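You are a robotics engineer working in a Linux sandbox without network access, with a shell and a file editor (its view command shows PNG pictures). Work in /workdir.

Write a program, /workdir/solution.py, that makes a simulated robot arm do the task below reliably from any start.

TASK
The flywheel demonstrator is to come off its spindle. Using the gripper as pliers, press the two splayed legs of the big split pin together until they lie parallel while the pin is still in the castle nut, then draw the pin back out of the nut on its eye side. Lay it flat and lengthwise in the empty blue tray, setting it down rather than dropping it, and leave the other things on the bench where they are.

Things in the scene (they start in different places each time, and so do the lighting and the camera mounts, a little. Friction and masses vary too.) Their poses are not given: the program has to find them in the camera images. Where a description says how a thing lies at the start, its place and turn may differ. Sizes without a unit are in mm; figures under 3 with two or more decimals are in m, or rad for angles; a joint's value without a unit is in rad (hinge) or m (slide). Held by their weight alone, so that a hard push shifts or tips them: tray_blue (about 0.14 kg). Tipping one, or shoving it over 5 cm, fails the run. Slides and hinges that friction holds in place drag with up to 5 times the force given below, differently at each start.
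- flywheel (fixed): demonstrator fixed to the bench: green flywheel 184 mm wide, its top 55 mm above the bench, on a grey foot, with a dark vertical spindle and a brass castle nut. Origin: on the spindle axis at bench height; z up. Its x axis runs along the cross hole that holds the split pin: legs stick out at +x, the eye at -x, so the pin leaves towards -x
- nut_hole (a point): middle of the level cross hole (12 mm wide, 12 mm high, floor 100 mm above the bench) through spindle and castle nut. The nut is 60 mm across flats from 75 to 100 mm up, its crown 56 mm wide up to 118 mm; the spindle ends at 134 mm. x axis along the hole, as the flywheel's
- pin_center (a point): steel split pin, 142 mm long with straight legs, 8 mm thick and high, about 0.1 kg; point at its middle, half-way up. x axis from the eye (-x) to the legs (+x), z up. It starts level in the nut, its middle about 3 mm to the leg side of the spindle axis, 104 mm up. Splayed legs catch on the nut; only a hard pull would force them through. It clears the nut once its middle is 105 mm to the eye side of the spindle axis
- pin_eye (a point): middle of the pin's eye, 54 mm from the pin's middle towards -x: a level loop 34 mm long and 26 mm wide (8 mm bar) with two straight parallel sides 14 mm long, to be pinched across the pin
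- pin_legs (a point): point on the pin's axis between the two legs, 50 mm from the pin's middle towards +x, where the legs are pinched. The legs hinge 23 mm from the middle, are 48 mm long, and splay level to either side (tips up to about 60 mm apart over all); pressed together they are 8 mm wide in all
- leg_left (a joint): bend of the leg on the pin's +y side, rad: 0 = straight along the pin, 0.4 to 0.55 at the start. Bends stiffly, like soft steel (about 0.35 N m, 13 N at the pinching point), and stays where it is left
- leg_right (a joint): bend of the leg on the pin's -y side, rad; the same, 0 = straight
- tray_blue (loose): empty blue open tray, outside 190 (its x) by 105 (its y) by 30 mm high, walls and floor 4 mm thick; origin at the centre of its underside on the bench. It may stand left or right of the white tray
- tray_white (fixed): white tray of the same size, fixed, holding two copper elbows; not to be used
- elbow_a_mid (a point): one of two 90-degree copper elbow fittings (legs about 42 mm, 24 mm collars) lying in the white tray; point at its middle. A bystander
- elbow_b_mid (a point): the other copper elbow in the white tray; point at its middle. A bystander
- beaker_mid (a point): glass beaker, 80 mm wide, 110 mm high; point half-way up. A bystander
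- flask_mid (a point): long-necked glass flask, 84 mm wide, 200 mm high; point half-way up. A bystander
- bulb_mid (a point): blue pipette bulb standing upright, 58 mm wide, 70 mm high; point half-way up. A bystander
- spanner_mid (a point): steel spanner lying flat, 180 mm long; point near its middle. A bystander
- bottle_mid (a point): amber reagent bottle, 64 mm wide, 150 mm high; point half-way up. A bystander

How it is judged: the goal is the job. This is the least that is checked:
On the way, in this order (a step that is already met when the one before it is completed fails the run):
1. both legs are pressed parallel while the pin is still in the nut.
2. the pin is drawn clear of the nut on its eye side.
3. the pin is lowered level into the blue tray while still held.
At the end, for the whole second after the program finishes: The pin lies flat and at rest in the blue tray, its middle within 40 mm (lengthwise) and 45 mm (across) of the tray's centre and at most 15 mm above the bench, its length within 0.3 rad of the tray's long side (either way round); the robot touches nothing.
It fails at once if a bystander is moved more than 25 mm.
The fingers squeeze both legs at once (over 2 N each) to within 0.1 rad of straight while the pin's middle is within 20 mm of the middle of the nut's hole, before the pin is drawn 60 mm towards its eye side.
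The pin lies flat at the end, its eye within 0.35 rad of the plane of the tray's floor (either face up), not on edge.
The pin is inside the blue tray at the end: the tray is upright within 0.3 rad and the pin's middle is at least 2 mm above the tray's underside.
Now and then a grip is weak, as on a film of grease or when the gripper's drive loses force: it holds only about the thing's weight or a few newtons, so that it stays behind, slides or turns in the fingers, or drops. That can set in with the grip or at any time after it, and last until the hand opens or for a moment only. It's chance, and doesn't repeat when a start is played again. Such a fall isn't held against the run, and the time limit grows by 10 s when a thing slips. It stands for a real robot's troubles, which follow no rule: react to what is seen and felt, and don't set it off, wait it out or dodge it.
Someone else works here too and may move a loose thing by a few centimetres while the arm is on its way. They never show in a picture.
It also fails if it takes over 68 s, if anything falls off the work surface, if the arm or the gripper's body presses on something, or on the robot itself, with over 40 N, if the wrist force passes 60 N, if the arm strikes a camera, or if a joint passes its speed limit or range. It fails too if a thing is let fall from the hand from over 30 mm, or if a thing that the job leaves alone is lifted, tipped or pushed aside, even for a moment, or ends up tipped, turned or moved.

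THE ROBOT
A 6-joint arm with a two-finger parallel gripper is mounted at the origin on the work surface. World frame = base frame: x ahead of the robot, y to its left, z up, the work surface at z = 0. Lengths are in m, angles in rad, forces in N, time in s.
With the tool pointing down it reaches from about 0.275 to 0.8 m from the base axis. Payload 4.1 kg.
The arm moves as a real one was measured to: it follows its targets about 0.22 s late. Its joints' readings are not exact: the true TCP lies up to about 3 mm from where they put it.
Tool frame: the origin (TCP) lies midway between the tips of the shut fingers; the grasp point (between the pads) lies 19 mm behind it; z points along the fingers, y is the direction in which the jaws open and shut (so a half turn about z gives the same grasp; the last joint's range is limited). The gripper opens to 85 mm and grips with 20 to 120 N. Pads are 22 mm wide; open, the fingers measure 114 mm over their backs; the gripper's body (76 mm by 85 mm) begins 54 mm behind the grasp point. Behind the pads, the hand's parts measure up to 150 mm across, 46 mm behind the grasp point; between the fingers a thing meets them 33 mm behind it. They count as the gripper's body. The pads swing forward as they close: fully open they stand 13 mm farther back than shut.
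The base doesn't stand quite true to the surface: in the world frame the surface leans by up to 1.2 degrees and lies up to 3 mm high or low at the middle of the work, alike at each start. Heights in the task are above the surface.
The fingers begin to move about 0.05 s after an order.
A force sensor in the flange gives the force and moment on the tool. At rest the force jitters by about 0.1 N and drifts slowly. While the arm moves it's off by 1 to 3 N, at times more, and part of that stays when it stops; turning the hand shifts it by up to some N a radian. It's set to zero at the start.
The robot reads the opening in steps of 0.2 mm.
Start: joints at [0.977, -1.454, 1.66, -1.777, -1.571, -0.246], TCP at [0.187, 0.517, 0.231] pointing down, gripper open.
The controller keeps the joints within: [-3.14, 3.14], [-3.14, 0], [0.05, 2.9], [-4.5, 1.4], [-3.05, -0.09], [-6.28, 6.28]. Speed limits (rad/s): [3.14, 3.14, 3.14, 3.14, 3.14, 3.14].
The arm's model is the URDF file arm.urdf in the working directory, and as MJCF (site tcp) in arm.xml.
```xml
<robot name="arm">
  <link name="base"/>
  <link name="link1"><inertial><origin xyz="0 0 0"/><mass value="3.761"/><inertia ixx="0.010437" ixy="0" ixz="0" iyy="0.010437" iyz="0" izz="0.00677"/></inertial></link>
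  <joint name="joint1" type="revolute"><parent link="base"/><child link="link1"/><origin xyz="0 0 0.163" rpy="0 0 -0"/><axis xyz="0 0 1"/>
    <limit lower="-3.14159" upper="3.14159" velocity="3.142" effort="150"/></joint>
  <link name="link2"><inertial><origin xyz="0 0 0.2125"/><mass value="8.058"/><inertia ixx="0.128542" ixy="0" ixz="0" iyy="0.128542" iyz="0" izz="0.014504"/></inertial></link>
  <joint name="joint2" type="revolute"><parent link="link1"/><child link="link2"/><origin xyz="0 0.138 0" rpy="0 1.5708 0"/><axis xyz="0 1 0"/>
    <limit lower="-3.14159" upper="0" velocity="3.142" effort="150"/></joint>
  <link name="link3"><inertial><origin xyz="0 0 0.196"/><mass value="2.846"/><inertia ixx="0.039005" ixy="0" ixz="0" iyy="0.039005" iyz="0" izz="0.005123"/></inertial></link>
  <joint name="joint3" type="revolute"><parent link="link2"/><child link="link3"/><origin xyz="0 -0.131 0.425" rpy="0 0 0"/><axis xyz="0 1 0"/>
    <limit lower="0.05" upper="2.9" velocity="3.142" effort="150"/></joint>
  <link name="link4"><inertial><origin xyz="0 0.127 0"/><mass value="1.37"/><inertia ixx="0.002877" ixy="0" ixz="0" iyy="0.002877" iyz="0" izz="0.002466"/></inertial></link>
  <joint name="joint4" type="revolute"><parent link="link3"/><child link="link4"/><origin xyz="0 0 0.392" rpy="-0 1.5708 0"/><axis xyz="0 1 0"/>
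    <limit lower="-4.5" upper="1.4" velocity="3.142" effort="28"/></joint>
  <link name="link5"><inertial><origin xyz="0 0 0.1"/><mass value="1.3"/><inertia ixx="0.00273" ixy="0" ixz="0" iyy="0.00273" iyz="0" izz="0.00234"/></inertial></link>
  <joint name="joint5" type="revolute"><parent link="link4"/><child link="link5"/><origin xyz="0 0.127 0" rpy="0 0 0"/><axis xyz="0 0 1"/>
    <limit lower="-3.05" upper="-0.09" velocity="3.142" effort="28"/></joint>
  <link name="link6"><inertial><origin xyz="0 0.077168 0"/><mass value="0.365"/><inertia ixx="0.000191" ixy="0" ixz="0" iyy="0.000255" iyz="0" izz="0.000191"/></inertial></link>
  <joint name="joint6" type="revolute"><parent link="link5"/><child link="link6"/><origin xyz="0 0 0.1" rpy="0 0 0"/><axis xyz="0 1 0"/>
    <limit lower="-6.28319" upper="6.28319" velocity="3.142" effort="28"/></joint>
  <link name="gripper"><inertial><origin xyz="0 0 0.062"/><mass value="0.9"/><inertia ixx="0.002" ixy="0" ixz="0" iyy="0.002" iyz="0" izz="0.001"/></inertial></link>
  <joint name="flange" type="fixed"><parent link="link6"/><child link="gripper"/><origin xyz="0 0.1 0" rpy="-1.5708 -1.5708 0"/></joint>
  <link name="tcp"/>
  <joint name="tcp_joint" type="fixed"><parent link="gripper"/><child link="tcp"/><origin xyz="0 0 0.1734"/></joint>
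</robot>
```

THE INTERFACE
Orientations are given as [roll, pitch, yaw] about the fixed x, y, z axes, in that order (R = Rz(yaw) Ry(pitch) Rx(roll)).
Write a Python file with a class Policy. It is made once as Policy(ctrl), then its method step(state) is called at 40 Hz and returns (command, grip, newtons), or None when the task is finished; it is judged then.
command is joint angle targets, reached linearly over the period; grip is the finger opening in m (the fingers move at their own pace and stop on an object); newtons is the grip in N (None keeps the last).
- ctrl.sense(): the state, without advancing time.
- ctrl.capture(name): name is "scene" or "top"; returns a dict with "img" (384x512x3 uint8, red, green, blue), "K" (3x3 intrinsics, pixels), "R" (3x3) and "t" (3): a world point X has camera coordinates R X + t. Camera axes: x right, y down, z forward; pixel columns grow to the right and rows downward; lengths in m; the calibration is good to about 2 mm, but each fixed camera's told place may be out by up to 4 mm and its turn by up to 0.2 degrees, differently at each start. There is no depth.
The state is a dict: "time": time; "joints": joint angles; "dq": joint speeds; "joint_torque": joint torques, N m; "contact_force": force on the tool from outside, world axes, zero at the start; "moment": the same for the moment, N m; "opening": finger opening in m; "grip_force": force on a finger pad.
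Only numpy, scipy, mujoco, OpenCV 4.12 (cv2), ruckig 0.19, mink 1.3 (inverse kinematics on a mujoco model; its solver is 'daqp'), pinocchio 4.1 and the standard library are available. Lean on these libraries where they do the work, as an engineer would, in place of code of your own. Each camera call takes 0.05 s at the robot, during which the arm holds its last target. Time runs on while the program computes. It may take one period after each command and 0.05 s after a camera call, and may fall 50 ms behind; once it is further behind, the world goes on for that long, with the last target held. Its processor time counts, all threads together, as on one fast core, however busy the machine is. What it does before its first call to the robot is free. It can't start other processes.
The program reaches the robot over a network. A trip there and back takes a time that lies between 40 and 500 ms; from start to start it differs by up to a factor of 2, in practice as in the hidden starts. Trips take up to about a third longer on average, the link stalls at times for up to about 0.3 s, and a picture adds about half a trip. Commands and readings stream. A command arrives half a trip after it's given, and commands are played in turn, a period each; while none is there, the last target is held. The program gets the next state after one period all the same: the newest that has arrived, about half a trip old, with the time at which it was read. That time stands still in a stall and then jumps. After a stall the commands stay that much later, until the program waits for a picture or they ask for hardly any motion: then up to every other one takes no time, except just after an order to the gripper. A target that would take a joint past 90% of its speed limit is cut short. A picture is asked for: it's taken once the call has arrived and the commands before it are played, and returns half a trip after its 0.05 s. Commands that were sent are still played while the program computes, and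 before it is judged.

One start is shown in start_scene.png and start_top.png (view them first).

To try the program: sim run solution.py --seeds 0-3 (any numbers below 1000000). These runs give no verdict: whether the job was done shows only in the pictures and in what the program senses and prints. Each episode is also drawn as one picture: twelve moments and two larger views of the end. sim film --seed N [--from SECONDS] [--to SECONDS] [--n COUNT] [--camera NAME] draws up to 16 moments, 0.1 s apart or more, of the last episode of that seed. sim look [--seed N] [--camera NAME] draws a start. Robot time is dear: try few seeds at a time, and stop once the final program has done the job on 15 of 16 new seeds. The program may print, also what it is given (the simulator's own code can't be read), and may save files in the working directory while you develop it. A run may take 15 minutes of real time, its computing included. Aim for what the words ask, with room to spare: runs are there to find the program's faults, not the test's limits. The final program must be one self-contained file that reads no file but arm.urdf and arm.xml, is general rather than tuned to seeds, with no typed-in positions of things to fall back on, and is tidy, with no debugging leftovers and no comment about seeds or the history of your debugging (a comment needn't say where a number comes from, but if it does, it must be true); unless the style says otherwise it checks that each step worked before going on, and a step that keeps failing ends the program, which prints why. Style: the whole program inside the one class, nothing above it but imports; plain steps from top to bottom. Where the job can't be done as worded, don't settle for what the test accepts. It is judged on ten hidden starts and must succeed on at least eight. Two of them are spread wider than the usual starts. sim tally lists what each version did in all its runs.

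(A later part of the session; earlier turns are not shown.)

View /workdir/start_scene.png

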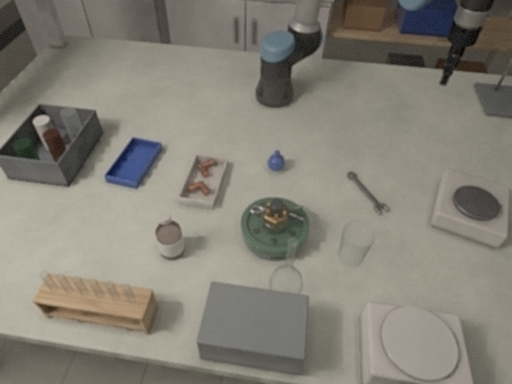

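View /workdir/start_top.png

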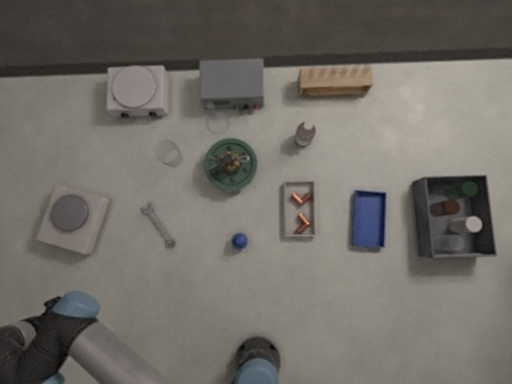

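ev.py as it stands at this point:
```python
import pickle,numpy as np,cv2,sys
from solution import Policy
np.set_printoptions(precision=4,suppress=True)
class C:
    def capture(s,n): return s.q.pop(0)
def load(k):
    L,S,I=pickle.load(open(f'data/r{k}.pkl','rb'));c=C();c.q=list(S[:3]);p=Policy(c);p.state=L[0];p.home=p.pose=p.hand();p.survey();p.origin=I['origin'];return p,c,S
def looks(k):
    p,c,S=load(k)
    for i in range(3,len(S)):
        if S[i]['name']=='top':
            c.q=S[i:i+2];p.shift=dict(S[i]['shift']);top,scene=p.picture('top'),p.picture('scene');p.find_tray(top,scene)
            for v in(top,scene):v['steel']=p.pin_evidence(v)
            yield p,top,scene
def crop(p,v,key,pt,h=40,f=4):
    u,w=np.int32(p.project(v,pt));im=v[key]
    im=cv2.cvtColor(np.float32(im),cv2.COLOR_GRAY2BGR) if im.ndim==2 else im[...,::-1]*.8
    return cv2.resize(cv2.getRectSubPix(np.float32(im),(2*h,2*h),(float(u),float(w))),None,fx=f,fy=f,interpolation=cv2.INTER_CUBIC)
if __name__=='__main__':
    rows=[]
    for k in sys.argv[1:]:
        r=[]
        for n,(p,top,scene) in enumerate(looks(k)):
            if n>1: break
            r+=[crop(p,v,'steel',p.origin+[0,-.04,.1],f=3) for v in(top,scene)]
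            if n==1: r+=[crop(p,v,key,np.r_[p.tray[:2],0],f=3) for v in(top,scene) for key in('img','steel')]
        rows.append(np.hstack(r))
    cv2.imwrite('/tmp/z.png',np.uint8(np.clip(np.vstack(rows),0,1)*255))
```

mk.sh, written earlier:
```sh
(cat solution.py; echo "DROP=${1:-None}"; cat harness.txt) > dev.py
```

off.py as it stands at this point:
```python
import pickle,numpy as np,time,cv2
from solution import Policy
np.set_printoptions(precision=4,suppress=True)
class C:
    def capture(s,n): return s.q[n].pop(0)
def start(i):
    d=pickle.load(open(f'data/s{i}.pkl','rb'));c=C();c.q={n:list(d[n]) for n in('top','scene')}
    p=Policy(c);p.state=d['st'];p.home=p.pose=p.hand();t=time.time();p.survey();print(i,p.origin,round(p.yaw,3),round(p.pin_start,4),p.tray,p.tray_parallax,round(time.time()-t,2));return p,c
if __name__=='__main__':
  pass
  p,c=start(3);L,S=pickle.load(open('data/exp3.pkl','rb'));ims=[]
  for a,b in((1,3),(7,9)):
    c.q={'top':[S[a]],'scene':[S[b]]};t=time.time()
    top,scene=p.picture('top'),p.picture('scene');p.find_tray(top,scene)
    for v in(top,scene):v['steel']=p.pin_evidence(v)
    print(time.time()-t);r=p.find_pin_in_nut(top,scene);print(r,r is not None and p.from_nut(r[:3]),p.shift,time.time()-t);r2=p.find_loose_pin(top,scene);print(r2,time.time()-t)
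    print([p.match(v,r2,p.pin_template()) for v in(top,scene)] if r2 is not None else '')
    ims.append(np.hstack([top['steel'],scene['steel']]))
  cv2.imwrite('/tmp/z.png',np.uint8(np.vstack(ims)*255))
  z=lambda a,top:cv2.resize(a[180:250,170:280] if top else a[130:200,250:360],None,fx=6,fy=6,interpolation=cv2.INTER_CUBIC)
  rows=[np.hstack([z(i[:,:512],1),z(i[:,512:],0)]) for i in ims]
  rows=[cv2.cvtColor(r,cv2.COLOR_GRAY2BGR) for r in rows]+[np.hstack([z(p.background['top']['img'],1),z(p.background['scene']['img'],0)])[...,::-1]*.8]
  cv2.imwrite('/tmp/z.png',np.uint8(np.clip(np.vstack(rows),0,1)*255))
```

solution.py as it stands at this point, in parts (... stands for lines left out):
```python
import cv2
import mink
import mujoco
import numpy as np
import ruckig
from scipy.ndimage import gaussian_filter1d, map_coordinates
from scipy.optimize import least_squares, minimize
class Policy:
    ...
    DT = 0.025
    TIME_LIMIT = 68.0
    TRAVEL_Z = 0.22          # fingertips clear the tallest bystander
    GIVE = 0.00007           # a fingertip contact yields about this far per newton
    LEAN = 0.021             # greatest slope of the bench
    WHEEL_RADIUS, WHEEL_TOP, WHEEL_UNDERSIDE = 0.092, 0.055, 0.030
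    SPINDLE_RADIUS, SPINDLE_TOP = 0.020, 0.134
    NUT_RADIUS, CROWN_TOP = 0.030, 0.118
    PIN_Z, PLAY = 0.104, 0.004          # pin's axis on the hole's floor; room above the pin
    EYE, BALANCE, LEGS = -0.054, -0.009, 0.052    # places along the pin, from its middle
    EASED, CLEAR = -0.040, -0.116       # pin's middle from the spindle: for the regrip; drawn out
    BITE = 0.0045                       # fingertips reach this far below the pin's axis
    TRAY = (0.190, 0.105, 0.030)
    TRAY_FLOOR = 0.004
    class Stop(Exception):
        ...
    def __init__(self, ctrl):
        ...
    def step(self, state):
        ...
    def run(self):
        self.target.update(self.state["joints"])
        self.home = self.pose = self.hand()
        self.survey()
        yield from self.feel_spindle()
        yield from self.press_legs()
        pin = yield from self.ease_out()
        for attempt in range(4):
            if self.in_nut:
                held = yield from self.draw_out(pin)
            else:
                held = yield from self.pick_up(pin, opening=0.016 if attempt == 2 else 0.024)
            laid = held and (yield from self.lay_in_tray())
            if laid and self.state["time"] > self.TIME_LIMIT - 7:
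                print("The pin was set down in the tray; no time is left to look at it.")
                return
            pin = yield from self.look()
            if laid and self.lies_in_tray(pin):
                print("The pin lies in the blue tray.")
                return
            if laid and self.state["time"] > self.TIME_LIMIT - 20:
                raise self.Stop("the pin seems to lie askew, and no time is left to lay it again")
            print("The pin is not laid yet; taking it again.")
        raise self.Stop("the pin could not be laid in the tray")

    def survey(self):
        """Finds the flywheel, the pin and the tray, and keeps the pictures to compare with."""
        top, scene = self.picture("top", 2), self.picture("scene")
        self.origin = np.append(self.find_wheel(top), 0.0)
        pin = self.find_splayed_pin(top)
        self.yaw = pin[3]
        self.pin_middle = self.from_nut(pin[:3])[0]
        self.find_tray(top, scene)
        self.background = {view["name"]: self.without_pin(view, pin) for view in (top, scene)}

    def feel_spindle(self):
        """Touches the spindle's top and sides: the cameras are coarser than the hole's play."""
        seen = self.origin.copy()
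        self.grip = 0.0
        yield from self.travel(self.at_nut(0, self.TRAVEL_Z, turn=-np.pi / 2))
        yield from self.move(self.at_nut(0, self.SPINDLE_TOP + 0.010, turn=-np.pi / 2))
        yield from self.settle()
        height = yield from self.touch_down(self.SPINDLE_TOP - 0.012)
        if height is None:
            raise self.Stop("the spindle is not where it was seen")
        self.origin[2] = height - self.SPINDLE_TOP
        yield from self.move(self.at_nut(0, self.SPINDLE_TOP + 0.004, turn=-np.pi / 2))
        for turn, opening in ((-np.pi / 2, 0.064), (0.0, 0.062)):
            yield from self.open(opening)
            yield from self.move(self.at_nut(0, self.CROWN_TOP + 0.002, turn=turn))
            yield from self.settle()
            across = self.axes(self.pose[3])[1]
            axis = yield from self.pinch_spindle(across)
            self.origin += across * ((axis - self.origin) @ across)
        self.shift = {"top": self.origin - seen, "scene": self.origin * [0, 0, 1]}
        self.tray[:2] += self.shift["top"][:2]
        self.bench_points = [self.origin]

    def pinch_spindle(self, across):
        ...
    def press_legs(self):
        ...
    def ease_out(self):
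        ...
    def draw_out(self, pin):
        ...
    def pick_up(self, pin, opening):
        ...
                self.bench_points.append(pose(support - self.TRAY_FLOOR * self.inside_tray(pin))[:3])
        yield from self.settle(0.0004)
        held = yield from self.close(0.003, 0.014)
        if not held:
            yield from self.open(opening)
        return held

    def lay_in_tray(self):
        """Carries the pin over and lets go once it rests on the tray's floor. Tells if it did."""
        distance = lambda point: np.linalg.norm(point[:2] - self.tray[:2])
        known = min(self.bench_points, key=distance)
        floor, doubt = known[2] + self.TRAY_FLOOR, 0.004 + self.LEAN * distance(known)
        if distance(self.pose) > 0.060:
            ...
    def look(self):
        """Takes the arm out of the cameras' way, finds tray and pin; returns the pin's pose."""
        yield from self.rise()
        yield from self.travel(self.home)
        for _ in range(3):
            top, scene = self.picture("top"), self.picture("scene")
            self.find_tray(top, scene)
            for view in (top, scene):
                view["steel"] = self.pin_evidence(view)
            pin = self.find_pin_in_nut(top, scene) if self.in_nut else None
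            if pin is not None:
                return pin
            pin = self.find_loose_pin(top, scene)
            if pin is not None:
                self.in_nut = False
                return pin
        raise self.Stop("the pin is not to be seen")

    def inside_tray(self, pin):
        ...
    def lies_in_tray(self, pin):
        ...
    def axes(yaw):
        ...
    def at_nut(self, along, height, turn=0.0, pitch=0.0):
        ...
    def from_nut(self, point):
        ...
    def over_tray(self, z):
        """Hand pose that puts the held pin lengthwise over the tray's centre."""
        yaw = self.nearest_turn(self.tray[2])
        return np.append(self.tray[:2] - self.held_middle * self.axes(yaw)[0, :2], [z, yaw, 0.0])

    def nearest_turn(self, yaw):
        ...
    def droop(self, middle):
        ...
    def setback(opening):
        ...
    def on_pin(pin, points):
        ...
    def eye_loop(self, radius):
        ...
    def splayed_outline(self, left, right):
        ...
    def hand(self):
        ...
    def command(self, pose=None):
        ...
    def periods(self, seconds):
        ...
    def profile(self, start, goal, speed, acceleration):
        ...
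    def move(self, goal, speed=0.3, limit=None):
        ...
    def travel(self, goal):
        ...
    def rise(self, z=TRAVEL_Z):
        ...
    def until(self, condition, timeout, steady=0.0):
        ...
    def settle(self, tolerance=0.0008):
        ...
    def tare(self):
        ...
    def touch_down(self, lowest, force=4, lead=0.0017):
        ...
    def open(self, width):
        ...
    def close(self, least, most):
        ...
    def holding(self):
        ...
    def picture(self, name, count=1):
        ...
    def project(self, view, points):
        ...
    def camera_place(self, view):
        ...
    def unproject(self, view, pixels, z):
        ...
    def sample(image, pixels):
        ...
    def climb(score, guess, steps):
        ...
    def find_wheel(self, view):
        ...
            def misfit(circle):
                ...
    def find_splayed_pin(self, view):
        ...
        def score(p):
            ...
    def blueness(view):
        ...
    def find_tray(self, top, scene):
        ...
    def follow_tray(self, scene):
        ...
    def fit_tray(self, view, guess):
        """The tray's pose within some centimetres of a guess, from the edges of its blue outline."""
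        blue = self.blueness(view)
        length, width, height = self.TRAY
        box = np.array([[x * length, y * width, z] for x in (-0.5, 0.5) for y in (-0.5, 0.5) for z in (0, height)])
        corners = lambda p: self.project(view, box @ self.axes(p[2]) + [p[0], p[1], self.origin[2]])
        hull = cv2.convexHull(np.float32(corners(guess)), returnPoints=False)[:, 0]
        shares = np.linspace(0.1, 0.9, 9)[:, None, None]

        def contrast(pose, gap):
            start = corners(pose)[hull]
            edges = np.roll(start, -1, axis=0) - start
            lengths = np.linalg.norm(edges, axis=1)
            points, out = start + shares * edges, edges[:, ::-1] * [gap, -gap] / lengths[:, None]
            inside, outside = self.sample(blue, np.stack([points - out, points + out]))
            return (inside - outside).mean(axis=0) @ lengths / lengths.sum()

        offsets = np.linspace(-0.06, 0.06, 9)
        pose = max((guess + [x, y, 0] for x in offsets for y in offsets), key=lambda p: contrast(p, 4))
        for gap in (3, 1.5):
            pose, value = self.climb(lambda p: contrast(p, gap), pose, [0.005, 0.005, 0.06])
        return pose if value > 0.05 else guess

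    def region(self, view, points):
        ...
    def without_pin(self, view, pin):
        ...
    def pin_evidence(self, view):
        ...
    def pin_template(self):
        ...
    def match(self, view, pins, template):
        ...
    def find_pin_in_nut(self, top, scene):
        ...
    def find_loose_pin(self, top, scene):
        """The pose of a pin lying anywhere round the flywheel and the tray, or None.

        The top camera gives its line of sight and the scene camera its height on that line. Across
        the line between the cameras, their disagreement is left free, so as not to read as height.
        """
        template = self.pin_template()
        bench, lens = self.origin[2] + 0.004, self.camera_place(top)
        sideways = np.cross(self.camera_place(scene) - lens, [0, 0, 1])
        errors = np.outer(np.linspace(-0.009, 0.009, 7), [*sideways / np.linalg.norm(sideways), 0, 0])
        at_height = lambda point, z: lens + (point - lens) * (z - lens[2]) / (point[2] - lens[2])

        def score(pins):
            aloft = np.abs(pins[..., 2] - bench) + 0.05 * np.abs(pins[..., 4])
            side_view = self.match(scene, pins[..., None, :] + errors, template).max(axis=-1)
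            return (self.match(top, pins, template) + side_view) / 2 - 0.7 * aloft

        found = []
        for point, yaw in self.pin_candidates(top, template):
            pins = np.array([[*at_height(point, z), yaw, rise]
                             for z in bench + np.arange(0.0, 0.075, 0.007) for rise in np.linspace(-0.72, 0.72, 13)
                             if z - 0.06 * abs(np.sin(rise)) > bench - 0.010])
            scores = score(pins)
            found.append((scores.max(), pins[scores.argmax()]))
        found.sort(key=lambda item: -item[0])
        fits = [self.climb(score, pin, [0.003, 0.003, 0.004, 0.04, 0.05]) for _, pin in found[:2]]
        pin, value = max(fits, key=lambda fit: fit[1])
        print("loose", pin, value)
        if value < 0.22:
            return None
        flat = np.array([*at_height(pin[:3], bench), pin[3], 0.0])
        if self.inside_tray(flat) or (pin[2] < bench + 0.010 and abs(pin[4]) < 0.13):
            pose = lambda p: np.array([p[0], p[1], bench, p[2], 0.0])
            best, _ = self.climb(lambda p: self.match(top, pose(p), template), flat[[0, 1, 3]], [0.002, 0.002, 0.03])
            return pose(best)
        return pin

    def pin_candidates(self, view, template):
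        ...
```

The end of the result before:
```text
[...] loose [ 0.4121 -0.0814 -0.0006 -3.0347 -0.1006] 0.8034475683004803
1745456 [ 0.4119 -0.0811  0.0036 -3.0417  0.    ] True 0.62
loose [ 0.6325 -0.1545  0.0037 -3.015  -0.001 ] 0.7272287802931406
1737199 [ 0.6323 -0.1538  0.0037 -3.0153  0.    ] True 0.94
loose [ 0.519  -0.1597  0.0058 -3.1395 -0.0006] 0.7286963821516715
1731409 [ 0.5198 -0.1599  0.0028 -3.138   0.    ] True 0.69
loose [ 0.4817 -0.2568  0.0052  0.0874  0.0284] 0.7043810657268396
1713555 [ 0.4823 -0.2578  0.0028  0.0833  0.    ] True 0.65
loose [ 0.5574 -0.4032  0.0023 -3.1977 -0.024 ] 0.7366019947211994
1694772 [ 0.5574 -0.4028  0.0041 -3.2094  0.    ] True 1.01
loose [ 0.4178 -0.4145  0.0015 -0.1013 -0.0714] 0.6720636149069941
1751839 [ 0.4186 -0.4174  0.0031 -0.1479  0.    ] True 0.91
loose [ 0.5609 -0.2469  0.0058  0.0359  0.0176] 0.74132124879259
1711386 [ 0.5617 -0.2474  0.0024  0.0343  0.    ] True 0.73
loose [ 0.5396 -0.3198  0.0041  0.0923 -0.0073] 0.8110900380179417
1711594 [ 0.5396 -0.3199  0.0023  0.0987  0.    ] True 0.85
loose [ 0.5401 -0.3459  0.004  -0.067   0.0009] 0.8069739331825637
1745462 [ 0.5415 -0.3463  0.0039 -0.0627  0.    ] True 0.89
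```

```bash
cd /workdir; cat > tr.py <<'E'
from ev import *
import glob,time
E=[];ims=[]
for f in sorted(glob.glob('data/r*.pkl')):
    k=f[6:-4];p,c,S=load(k)
    lay=[i for i,s in enumerate(S) if s['tag']=='lay_in_tray']
    if not lay: continue
    i=lay[0];t0=p.tray.copy();t0[:2]+=S[i]['shift']['top'][:2]
    c.q=S[3:5];p.shift=dict(S[3]['shift']);top,scene=p.picture('top'),p.picture('scene')
    if len(sys.argv)>1: p.shift=dict(S[i]['shift'])
    p.find_tray(top,scene);t1=p.tray.copy();p.shift=dict(S[i]['shift'])
    c.q=[S[i]];v=p.picture('scene');p.follow_tray(v);t2=p.tray.copy()
    c.q=S[i+1:i+3];top,scene=p.picture('top'),p.picture('scene');p.find_tray(top,scene);t3=p.tray
    w=lambda d:np.r_[d[:2]*1e3,((d[2]+np.pi/2)%np.pi-np.pi/2)*100].round(1)
    print(k,w(t1-t0),w(t2-t1),w(t3-t1),'err',w(t2-t3));ims.append(crop(p,v,'img',np.r_[t3[:2],0],h=50,f=3))
cv2.imwrite('/tmp/z.png',np.uint8(np.clip(np.vstack([np.hstack(ims[:6]),np.hstack(ims[6:12])]),0,1)*255))
E
python3 tr.py; echo; python3 tr.py 1; sed -i 's/shares = np.linspace(0.1, 0.9, 9)/shares = np.linspace(0.05, 0.95, 24)/; s/        blue = self.blueness(view)$/        blue = cv2.GaussianBlur(self.blueness(view), (0, 0), 0.8)/' solution.py; echo; python3 tr.py 1
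```

View /tmp/z.png

```text
1694772 [ 0.2 -0.3  0.5] [10.5  9.6  0.1] [ 9.  12.6 -1.8] err [ 1.6 -3.   2. ]
1697946 [-0.4 -0.2  0.6] [ 7.8 -0.5 -2.6] [ 0.5  6.9 -0.4] err [ 7.4 -7.4 -2.2]
1701471 [-0.1 -0.  -0.2] [ 2.5 -0.5 -0.5] [0.2 0.  0.1] err [ 2.3 -0.6 -0.6]
1705729 [-1.  -0.1  1.3] [-6.5 -2.5  0.8] [ 1.1  0.1 -1.9] err [-7.6 -2.5  2.7]
1711386 [0.2 0.9 0.2] [ 19.8 -11.    0.4] [14.9 -3.4 -1. ] err [ 4.9 -7.6  1.4]
1711594 [-0.2  0.3 -1.2] [-2.9  1.6 -0.5] [ 0.2 -0.1 -0. ] err [-3.1  1.6 -0.4]
1713555 [0.1 0.  0.5] [-5.1  5.1 -1.2] [-0.1 -0.1 -0.1] err [-5.   5.2 -1.1]
1731409 [-11.2  20.8  -0.4] [-2.5 -3.7 -0.5] [-1.5  8.4  2.3] err [ -1.1 -12.1  -2.8]
1737199 [-0.5  0.1 -0.3] [-4.9  4.7  6.3] [-0.5  7.7  2. ] err [-4.4 -3.   4.3]
1745456 [ 0.2  0.6 -0. ] [-25.6 -12.2   3. ] [-19.3 -10.2  -0.2] err [-6.2 -2.   3.2]
1745462 [-0.7  0.1 -2.2] [-23.6 -23.1  -0.6] [-17.4 -26.2   2.4] err [-6.1  3.1 -3. ]
1751839 [-0.2  0.3 -0.3] [-1.8  1.7  0.6] [-0.  0. -0.] err [-1.8  1.7  0.6]

1694772 [ 0.2 -0.3  0.5] [14.  12.4 -0.2] [ 9.  12.6 -1.8] err [ 5.  -0.1  1.6]
1697946 [-0.4 -0.2  0.6] [-0.2  1.2 -2.4] [ 0.5  6.9 -0.4] err [-0.7 -5.7 -1.9]
1701471 [-0.1 -0.  -0.2] [-1.4  0.4 -0.5] [0.2 0.  0.1] err [-1.6  0.4 -0.6]
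1705729 [-1.  -0.1  1.3] [-2.7 -0.6  0.7] [ 1.1  0.1 -1.9] err [-3.8 -0.7  2.6]
1711386 [0.2 0.9 0.2] [15.3 -9.4  0.3] [14.9 -3.4 -1. ] err [ 0.4 -5.9  1.3]
1711594 [-0.2  0.3 -1.2] [-0.2  0.3 -0.6] [ 0.2 -0.1 -0. ] err [-0.3  0.3 -0.6]
1713555 [0.1 0.  0.5] [-0.7 -0.1 -1.7] [-0.1 -0.1 -0.1] err [-0.6  0.  -1.6]
1731409 [-11.2  20.8  -0.4] [-3.9 -1.9 -0.4] [-1.5  8.4  2.3] err [ -2.4 -10.4  -2.7]
1737199 [-0.5  0.1 -0.3] [-0.6 -2.1  5.9] [-0.5  7.7  2. ] err [-0.1 -9.8  4. ]
1745456 [ 0.2  0.6 -0. ] [-26.8 -12.5   3.2] [-19.3 -10.2  -0.2] err [-7.5 -2.3  3.4]
1745462 [-0.7  0.1 -2.2] [-25.4 -27.   -0.8] [-17.4 -26.2   2.4] err [-8.  -0.8 -3.2]
1751839 [-0.2  0.3 -0.3] [-0.2 -0.   0.4] [-0.  0. -0.] err [-0.2 -0.   0.4]

1694772 [-0.2 -0.2  0.5] [ 8.9 12.5  1.3] [ 9.3 12.7 -1. ] err [-0.4 -0.1  2.2]
1697946 [-0.1 -0.1 -0. ] [ 0.3  1.  -1.2] [ 0.5  6.2 -0.6] err [-0.2 -5.1 -0.6]
1701471 [ 0.2 -0.  -0. ] [-0.6 -0.2 -0.1] [-0.1  0.1  0. ] err [-0.6 -0.3 -0.1]
1705729 [-0.1 -0.   0.4] [-0.4 -0.6 -0. ] [-0.3 -0.1  0.1] err [-0.  -0.5 -0.1]
1711386 [0.2 0.1 0.1] [12.4 -8.9 -1.8] [15.3 -1.8  0.2] err [-2.9 -7.1 -2. ]
1711594 [-0.1 -0.1 -0.1] [-0.1 -0.   0.2] [-0.1  0.1  0. ] err [-0.1 -0.1  0.2]
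1713555 [-0.1  0.1  0. ] [-1.2 -0.5  0.2] [-0.1 -0.2  0. ] err [-1.1 -0.3  0.2]
1731409 [-11.5  20.5  -0.7] [-2.6 -1.4  0.4] [-0.7  8.3  1.6] err [-1.9 -9.7 -1.2]
1737199 [-0.3  0.2  0. ] [-1.7 -1.3  2.4] [-0.6  7.4  1.3] err [-1.1 -8.7  1.1]
1745456 [ 0.   0.8 -0. ] [-23.6 -12.3   1.9] [-18.9 -10.5  -0.1] err [-4.6 -1.8  2. ]
1745462 [ 0.   0.  -0.2] [-22.9 -26.7  -1.2] [-18.1 -26.3   0.1] err [-4.8 -0.4 -1.3]
1751839 [-0.1  1.2 -0.1] [-1.  -0.9  2.2] [ 0.1  0.  -0. ] err [-1.  -0.9  2.2]
```

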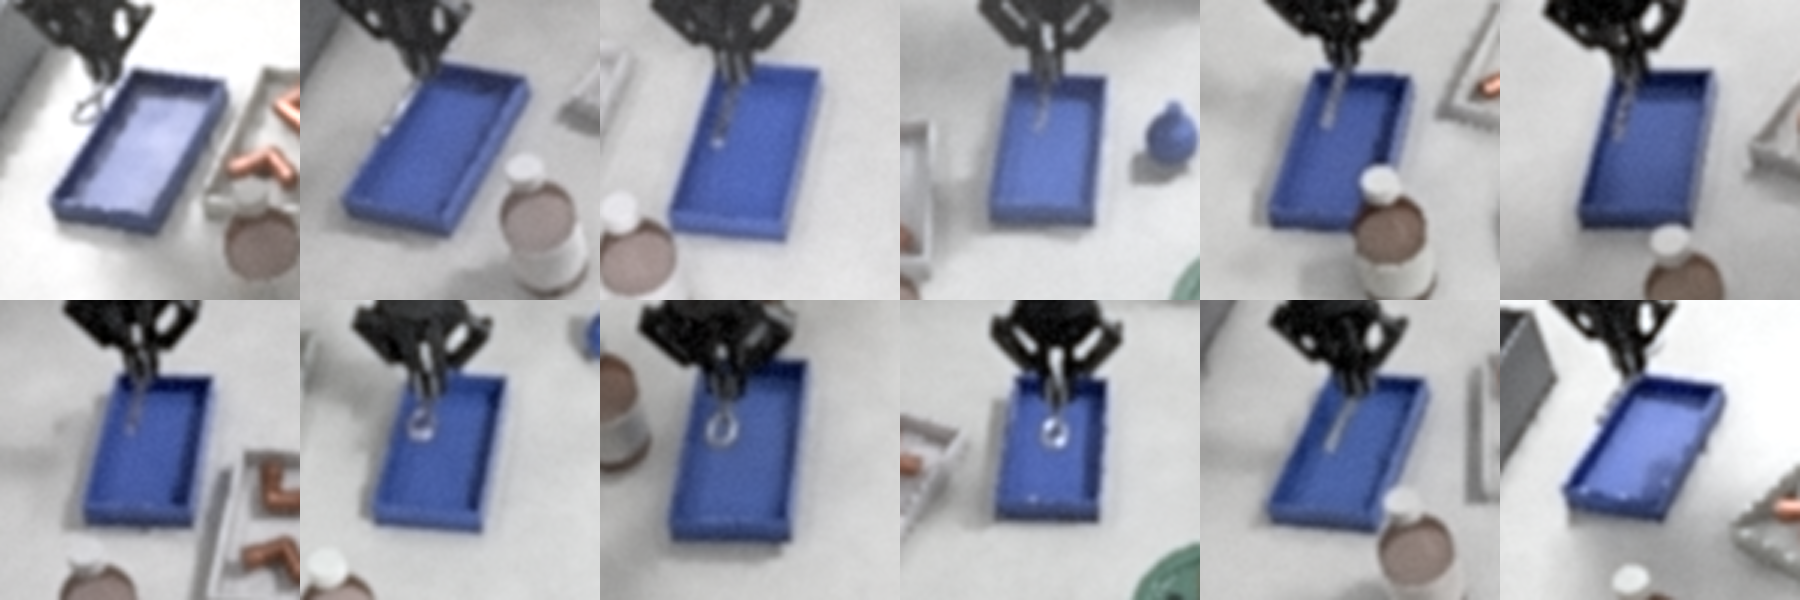

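```bash
cd /workdir; python3 - <<'E'
s=open('solution.py').read()
def rep(a,b):
    global s
    assert s.count(a)==1,(a,s.count(a)); s=s.replace(a,b)
rep('''            self.find_tray(top, scene)
            for view in''','''            for view in''')
rep('''if self.in_nut else None
''','''if self.in_nut else None
            self.find_tray(top, scene)
''')
rep('''            pose = lambda p: np.array([p[0], p[1], bench, p[2], 0.0])
            best, _ = self.climb(lambda p: self.match(top, pose(p), template), flat[[0, 1, 3]], [0.002, 0.002, 0.03])
''','''            smooth = dict(top, steel=cv2.GaussianBlur(top["steel"], (0, 0), 0.8))
            pose = lambda p: np.array([p[0], p[1], bench, p[2], 0.0])
            best, _ = self.climb(lambda p: self.match(smooth, pose(p), template), flat[[0, 1, 3]], [0.002, 0.002, 0.03])
''')
rep("        self.bench_points = [self.origin]\n","        self.tray_start = self.tray[:2].copy()\n        self.bench_points = [self.origin]\n")
rep('''        """Hand pose that puts the held pin lengthwise over the tray's centre."""
        yaw = self.nearest_turn(self.tray[2])
        return np.append(self.tray[:2] - self.held_middle * self.axes(yaw)[0, :2], [z, yaw, 0.0])
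''','''        """Hand pose that puts the held pin lengthwise over the tray's middle.

        A moved tray may stand close to something tall, so the hand keeps a little to its old side.
        """
        yaw = self.nearest_turn(self.tray[2])
        along, across = self.axes(yaw)[:2, :2]
        aside = np.clip((self.tray_start - self.tray[:2]) @ across, -0.010, 0.010)
        return np.append(self.tray[:2] - self.held_middle * along + aside * across, [z, yaw, 0.0])
''')
open('solution.py','w').write(s)
E
python3 - <<'E'
from ev import *
import glob,time
for f in glob.glob('data/r*.pkl'):
    k=f[6:-4]
    for n,(p,top,scene) in enumerate(looks(k)):
        if n==1:
            t=time.time();r=p.find_loose_pin(top,scene);print(k,r,p.tray,p.lies_in_tray(r),round(time.time()-t,2));break
E
sh mk.sh "[0.2,1.0,1.3,1.6,3.2]"; sim run dev.py --seeds 14-19 | grep -v drawn
```

```text
loose [ 0.5932 -0.3781  0.0054 -0.1614 -0.0003] 0.788451385230662
1697946 [ 0.5938 -0.3788  0.0015 -0.1624  0.    ] [ 0.5884 -0.3762  3.0244] True 1.24
loose [ 0.4392 -0.0862  0.0065  0.0582  0.0321] 0.6276558986308763
1705729 [ 0.4395 -0.0866  0.0039  0.0537  0.    ] [ 0.4497 -0.0828  0.0538] True 0.64
loose [ 0.5914 -0.1915  0.0078 -0.0055  0.0404] 0.5579684694929501
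1701471 [ 0.5918 -0.1922  0.0029 -0.0076  0.    ] [ 0.5871 -0.1896  3.1352] True 0.79
loose [ 0.4121 -0.0814 -0.0006 -3.0352 -0.1009] 0.8034406987847849
1745456 [ 0.4118 -0.0811  0.0036 -3.0412  0.    ] [ 0.4174 -0.0781  0.0658] True 0.85
loose [ 0.6324 -0.1529  0.0037 -3.0123  0.0024] 0.7250998914194557
1737199 [ 0.6329 -0.1536  0.0037 -3.0159  0.    ] [ 0.6389 -0.1549  0.0749] True 1.23
loose [ 0.5193 -0.1598  0.0058 -3.1397 -0.0077] 0.7287777636232506
1731409 [ 0.5199 -0.16    0.0028 -3.1404  0.    ] [ 0.5197 -0.1527  0.0319] True 0.64
loose [ 0.4817 -0.2566  0.0054  0.0877  0.0309] 0.7044659139195761
1713555 [ 0.483  -0.2577  0.0028  0.0853  0.    ] [ 0.492  -0.264   0.1095] True 0.58
loose [ 0.5576 -0.403   0.0025 -3.1983 -0.0231] 0.7365120921997739
1694772 [ 0.5579 -0.4028  0.0041 -3.2112  0.    ] [ 0.5606 -0.3955  3.0599] True 1.07
loose [ 0.4179 -0.4145  0.0014 -0.1004 -0.0726] 0.6720804519882194
1751839 [ 0.4179 -0.4143  0.0031 -0.0779  0.    ] [ 0.4226 -0.4109  3.089 ] True 0.95
loose [ 0.5609 -0.2469  0.0056  0.0364  0.0183] 0.7413831974707338
1711386 [ 0.5622 -0.2473  0.0024  0.0361  0.    ] [ 0.5589 -0.2422  0.0367] True 0.61
loose [ 0.5395 -0.3199  0.0038  0.0919 -0.0108] 0.8109898269737708
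1711594 [ 0.5396 -0.3199  0.0023  0.099   0.    ] [ 0.5435 -0.3189  0.1166] True 0.66
loose [ 0.5398 -0.3459  0.004  -0.0654  0.0089] 0.8074358175129785
1745462 [ 0.5417 -0.3463  0.0039 -0.063   0.    ] [ 0.5496 -0.3477  3.1279] True 0.84
seed 14: ran (69.37 s, 1.4 s of it while the program computed)
  peaks (forces smoothed over 0.04 s; joint_speed as a share of its limit): {'wrist_N': 22.78, 'joint_speed': 0.7}
  printed:
    14.1 feel_spindle F21 None origin [ 0.5192 -0.0151 -0.0026] yaw 1.897 shift [ 1.4228 -2.9179 -2.57  ] start 0.0024
    18.5 press_legs F10 None 
    25.3 look F5 [ 0.5333 -0.0568  0.1003  1.8971  0.08  ] nut True [-44.    -0.   102.88] tray [ 0.414  -0.367   0.0597] sshift [-3.1622 -0.0143 -2.57  ] intray [137.5817 302.6223]
    32.0 draw_out F5 False  gripF [0, 10, 20, 40]
    34.6 look F5 [ 0.5403 -0.0776  0.0973  1.8971  0.1143] nut True [-66.      -0.      99.8857] tray [ 0.414  -0.3669  0.055 ] sshift [-6.004  -0.9759 -2.57  ] intray [142.064  281.9534]
    The pin is not laid yet; taking it again.
    41.0 draw_out F5 True  gripF [30, 40]
    TEST DROP 44.2083 [ 0.423  -0.3667  0.0787 -3.0866 -0.0007]
    46.0 lay_in_tray F5 False tray [ 0.4136 -0.3685  0.0773] zmin 0.0140 gripF [0, 40]
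    loose [ 0.4164 -0.3701  0.0074 -3.0379 -0.0122] 0.5621982554519421
    49.3 look F5 [ 0.4173 -0.3717  0.0014 -3.0414  0.    ] nut False [-305.1899  210.8558    4.    ] tray [ 0.414  -0.3669  0.0592] sshift [-6.004  -0.9759 -2.57  ] intray [ 2.9121 -5.0622]
    The pin is not laid yet; taking it again.
    61.5 pick_up F25 True 
    ID 1698444
    67.9 lay_in_tray F18 True tray [ 0.4131 -0.3679  0.0681] zmin -0.0019 gripF [40]
    The pin was set down in the tray; no time is left to look at it.
    ID 1698444
seed 15: ran (77.44 s, 3.42 s of it while the program computed)
  peaks (forces smoothed over 0.04 s; joint_speed as a share of its limit): {'wrist_N': 20.17, 'joint_speed': 0.62}
  printed:
    13.0 feel_spindle F21 None origin [ 0.5892  0.1076 -0.0009] yaw 1.146 shift [ 0.2195 -3.3232 -0.9081] start 0.0016
    17.4 press_legs F15 None 
    23.7 look F4 [0.5847 0.0976 0.1031 1.1462 0.    ] nut True [-11.  -0. 104.] tray [ 0.6084 -0.3055  0.1036] sshift [ 2.7336 -1.236  -0.9081] intray [ 18.0701 403.3855]
    The pin stayed behind; drawing it again.
    31.7 look F4 [0.5731 0.0721 0.1024 1.1462 0.08  ] nut True [-39.    -0.   103.28] tray [ 0.6082 -0.3054  0.1047] sshift [-1.3232 -0.4992 -0.9081] intray [  4.5635 379.14  ]
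    38.0 draw_out F4 True  gripF [20, 40]
    TEST DROP 38.2583 [ 0.5379 -0.0056  0.1005  1.1461  0.    ]
    38.8 lay_in_tray F2 False tray [ 0.6082 -0.3054  0.1047] zmin 0.1005 gripF [0, 30, 40]
    loose [ 0.5502 -0.119  -0.006  -2.7418 -0.4321] 0.4395971845169851
    40.5 look F4 [ 0.5502 -0.119  -0.006  -2.7418 -0.4321] nut False [-222.5914  -57.8109   -5.0568] tray [ 0.6082 -0.3055  0.1042] sshift [-1.3232 -0.4992 -0.9081] intray [-38.3164 191.5421]
    The pin is not laid yet; taking it again.
    48.9 pick_up F22 False 
    loose [ 0.5488 -0.118  -0.0003 -2.7138 -0.3507] 0.4250324018276081
    51.7 look F6 [ 0.5488 -0.118  -0.0003 -2.7138 -0.3507] nut False [-222.2059  -56.1708    0.573 ] tray [ 0.6083 -0.3056  0.1026] sshift [-1.3232 -0.4992 -0.9081] intray [-39.9557 192.6937]
    The pin is not laid yet; taking it again.
    61.0 pick_up F23 False 
    loose [ 0.555  -0.1145  0.0008 -2.7233 -0.44  ] 0.41933144106941395
    63.8 look F5 [ 0.555  -0.1145  0.0008 -2.7233 -0.44  ] nut False [-216.5137  -60.3739    1.7188] tray [ 0.6083 -0.3056  0.1029] sshift [-1.3232 -0.4992 -0.9081] intray [-33.3722 195.5607]
    The pin is not laid yet; taking it again.
    ID 1728695
    72.0 pick_up F17 False 
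    loose [ 0.5535 -0.1154 -0.0019 -2.7444 -0.4468] 0.42668061330016815
    74.8 look F5 [ 0.5535 -0.1154 -0.0019 -2.7444 -0.4468] nut False [-217.9488  -59.3335   -1.0349] tray [ 0.6082 -0.3056  0.1042] sshift [-1.3232 -0.4992 -0.9081] intray [-34.6731 194.879 ]
    The pin is not laid yet; taking it again.
    Stopped at 74.8 s: the pin could not be laid in the tray
    ID 1728695
seed 16: ran (61.12 s, 3.08 s of it while the program computed)
  peaks (forces smoothed over 0.04 s; joint_speed as a share of its limit): {'wrist_N': 32.25, 'joint_speed': 0.62}; upsets: ['tray_blue was moved 20 mm at 47.1 s']
  printed:
    12.9 feel_spindle F18 None origin [ 0.6273  0.1674 -0.0001] yaw 1.410 shift [-0.8827  1.6426 -0.1039] start 0.0005
    17.2 press_legs F23 None 
    23.5 look F4 [0.6209 0.1279 0.1031 1.4104 0.08  ] nut True [-40.    0.  103.2] tray [ 0.5263 -0.3371  0.0409] sshift [-3.2809 -1.4953 -0.1039] intray [113.5556 460.8143]
    30.2 draw_out F5 True  gripF [30, 40]
    TEST DROP 30.45 [0.6074 0.0447 0.1013 1.4103 0.    ]
    30.9 lay_in_tray F2 False tray [ 0.5263 -0.3371  0.0409] zmin 0.1013 gripF [0, 30, 40]
    loose [ 0.6024 -0.002   0.0028  0.6101 -0.0458] 0.5443733810929531
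    32.6 look F4 [ 0.595  -0.0079  0.0039  0.6419  0.    ] nut False [-178.2605    3.9096    4.    ] tray [ 0.5262 -0.3372  0.0382] sshift [-3.2809 -1.4953 -0.1039] intray [ 81.2943 326.4405]
    The pin is not laid yet; taking it again.
    45.1 pick_up F35 True 
    55.5 lay_in_tray F16 True tray [ 0.55   -0.3416  0.052 ] zmin -0.0014 gripF [40]
    loose [ 0.5542 -0.3425 -0.0003  0.0209 -0.0441] 0.7628166420281729
    57.7 look F6 [ 0.5536 -0.3411  0.0039  0.0369  0.    ] nut False [-513.7247   -8.3946    4.    ] tray [ 0.5455 -0.341   0.0364] sshift [-3.2809 -1.4953 -0.1039] intray [ 8.0539 -0.3714]
    The pin lies in the blue tray.
    ID 1755715
seed 17: stopped at 28.82 s: the force at the wrist passed 60 N (28.82 s, 1.68 s of it while the program computed)
  peaks (forces smoothed over 0.04 s; joint_speed as a share of its limit): {'wrist_N': 64.27, 'joint_speed': 0.62}
  printed:
    13.2 feel_spindle F14 None origin [ 0.6673  0.0244 -0.0014] yaw 1.456 shift [ 1.5273 -3.8423 -1.4127] start 0.0027
    17.6 press_legs F16 None 
    loose [ 0.6696 -0.0307  0.0536  1.2178 -0.7228] 0.34794278621312574
    24.3 look F4 [ 0.6696 -0.0307  0.0536  1.2178 -0.7228] nut False [-54.5113  -8.5024  55.0008] tray [ 0.5544 -0.4253  0.1168] sshift [ 0.      0.     -1.4127] intray [160.3825 378.4542]
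seed 18: ran (59.01 s, 1.44 s of it while the program computed)
  peaks (forces smoothed over 0.04 s; joint_speed as a share of its limit): {'wrist_N': 21.21, 'joint_speed': 0.62}; upsets: ['tray_blue was moved 35 mm at 32.9 s']
  printed:
    13.4 feel_spindle F20 None origin [ 0.5142  0.0957 -0.0014] yaw 1.198 shift [-1.9751 -1.4011 -1.3869] start 0.0023
    17.7 press_legs F24 None 
    24.2 look F4 [0.4989 0.0566 0.1017 1.1983 0.08  ] nut True [-42.     0.   103.04] tray [ 0.671  -0.2077  0.0891] sshift [-7.2049 -4.6999 -1.3869] intray [-147.8344  278.5292]
    30.4 draw_out F3 True  gripF [20, 40]
    TEST DROP 32.0417 [ 0.5536 -0.0837  0.2214  0.7511  0.    ]
    33.9 lay_in_tray F5 False tray [ 0.6798 -0.1738  0.0719] zmin 0.0703 gripF [0, 30, 40]
    loose [ 0.6793 -0.1849  0.0109  0.1667  0.0359] 0.752743360288315
    36.7 look F5 [ 0.6808 -0.1857  0.0026  0.1641  0.    ] nut False [-201.4451 -257.6187    4.    ] tray [ 0.6807 -0.174   0.0757] sshift [-7.2049 -4.6999 -1.3869] intray [ -0.7998 -11.6947]
    The pin is not laid yet; taking it again.
    48.0 pick_up F15 True 
    54.4 lay_in_tray F13 True tray [ 0.6798 -0.1741  0.0789] zmin 0.0010 gripF [10, 30, 40]
    loose [ 0.6801 -0.1846  0.0118  0.0768  0.0514] 0.7298516329545808
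    56.4 look F5 [ 0.6816 -0.1853  0.0026  0.0774  0.    ] nut False [-200.8076 -258.2129    4.    ] tray [ 0.681  -0.1739  0.0767] sshift [-7.2049 -4.6999 -1.3869] intray [ -0.2145 -11.4134]
    The pin lies in the blue tray.
    ID 1722948
seed 19: ran (61.89 s, 1.77 s of it while the program computed)
  peaks (forces smoothed over 0.04 s; joint_speed as a share of its limit): {'wrist_N': 17.85, 'joint_speed': 0.62}
  printed:
    12.3 feel_spindle F19 None origin [ 0.553   0.162  -0.0005] yaw 1.169 shift [-3.6645 -5.1208 -0.479 ] start -0.0015
    16.6 press_legs F21 None 
    22.8 look F4 [0.5357 0.1215 0.1024 1.1686 0.08  ] nut True [-44.     0.   102.88] tray [ 0.4423 -0.4072  0.0247] sshift [ 3.0354 -5.638  -0.479 ] intray [106.5173 526.2079]
    28.9 draw_out F4 True  gripF [20, 40]
    TEST DROP 30.2 [ 0.5124  0.0162  0.2195  1.0853 -0.0002]
    30.9 lay_in_tray F4 False tray [ 0.4423 -0.4072  0.0247] zmin 0.1010 gripF [0, 30, 40]
    loose [ 0.5776 -0.1631  0.0167  2.9471  0.3546] 0.4963742010403362
    33.3 look F6 [ 0.5776 -0.1631  0.0167  2.9471  0.3546] nut False [-289.5188 -149.8765   17.1656] tray [ 0.4423 -0.4072  0.0268] sshift [ 3.0354 -5.638  -0.479 ] intray [141.7545 240.4264]
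    The pin is not laid yet; taking it again.
    44.7 pick_up F4 True 
    56.8 lay_in_tray F17 True tray [ 0.4404 -0.4068  0.0171] zmin -0.0033 gripF [40, 50]
    loose [ 0.4404 -0.4086  0.0133 -3.0837  0.0966] 0.5527635966145157
    59.1 look F5 [ 0.445  -0.4111  0.0035 -3.0569  0.    ] nut False [-569.615  -124.9425    4.    ] tray [ 0.4423 -0.4075  0.0242] sshift [ 3.0354 -5.638  -0.479 ] intray [ 2.5505 -3.6641]
    The pin lies in the blue tray.
    ID 1725877
6 run
```

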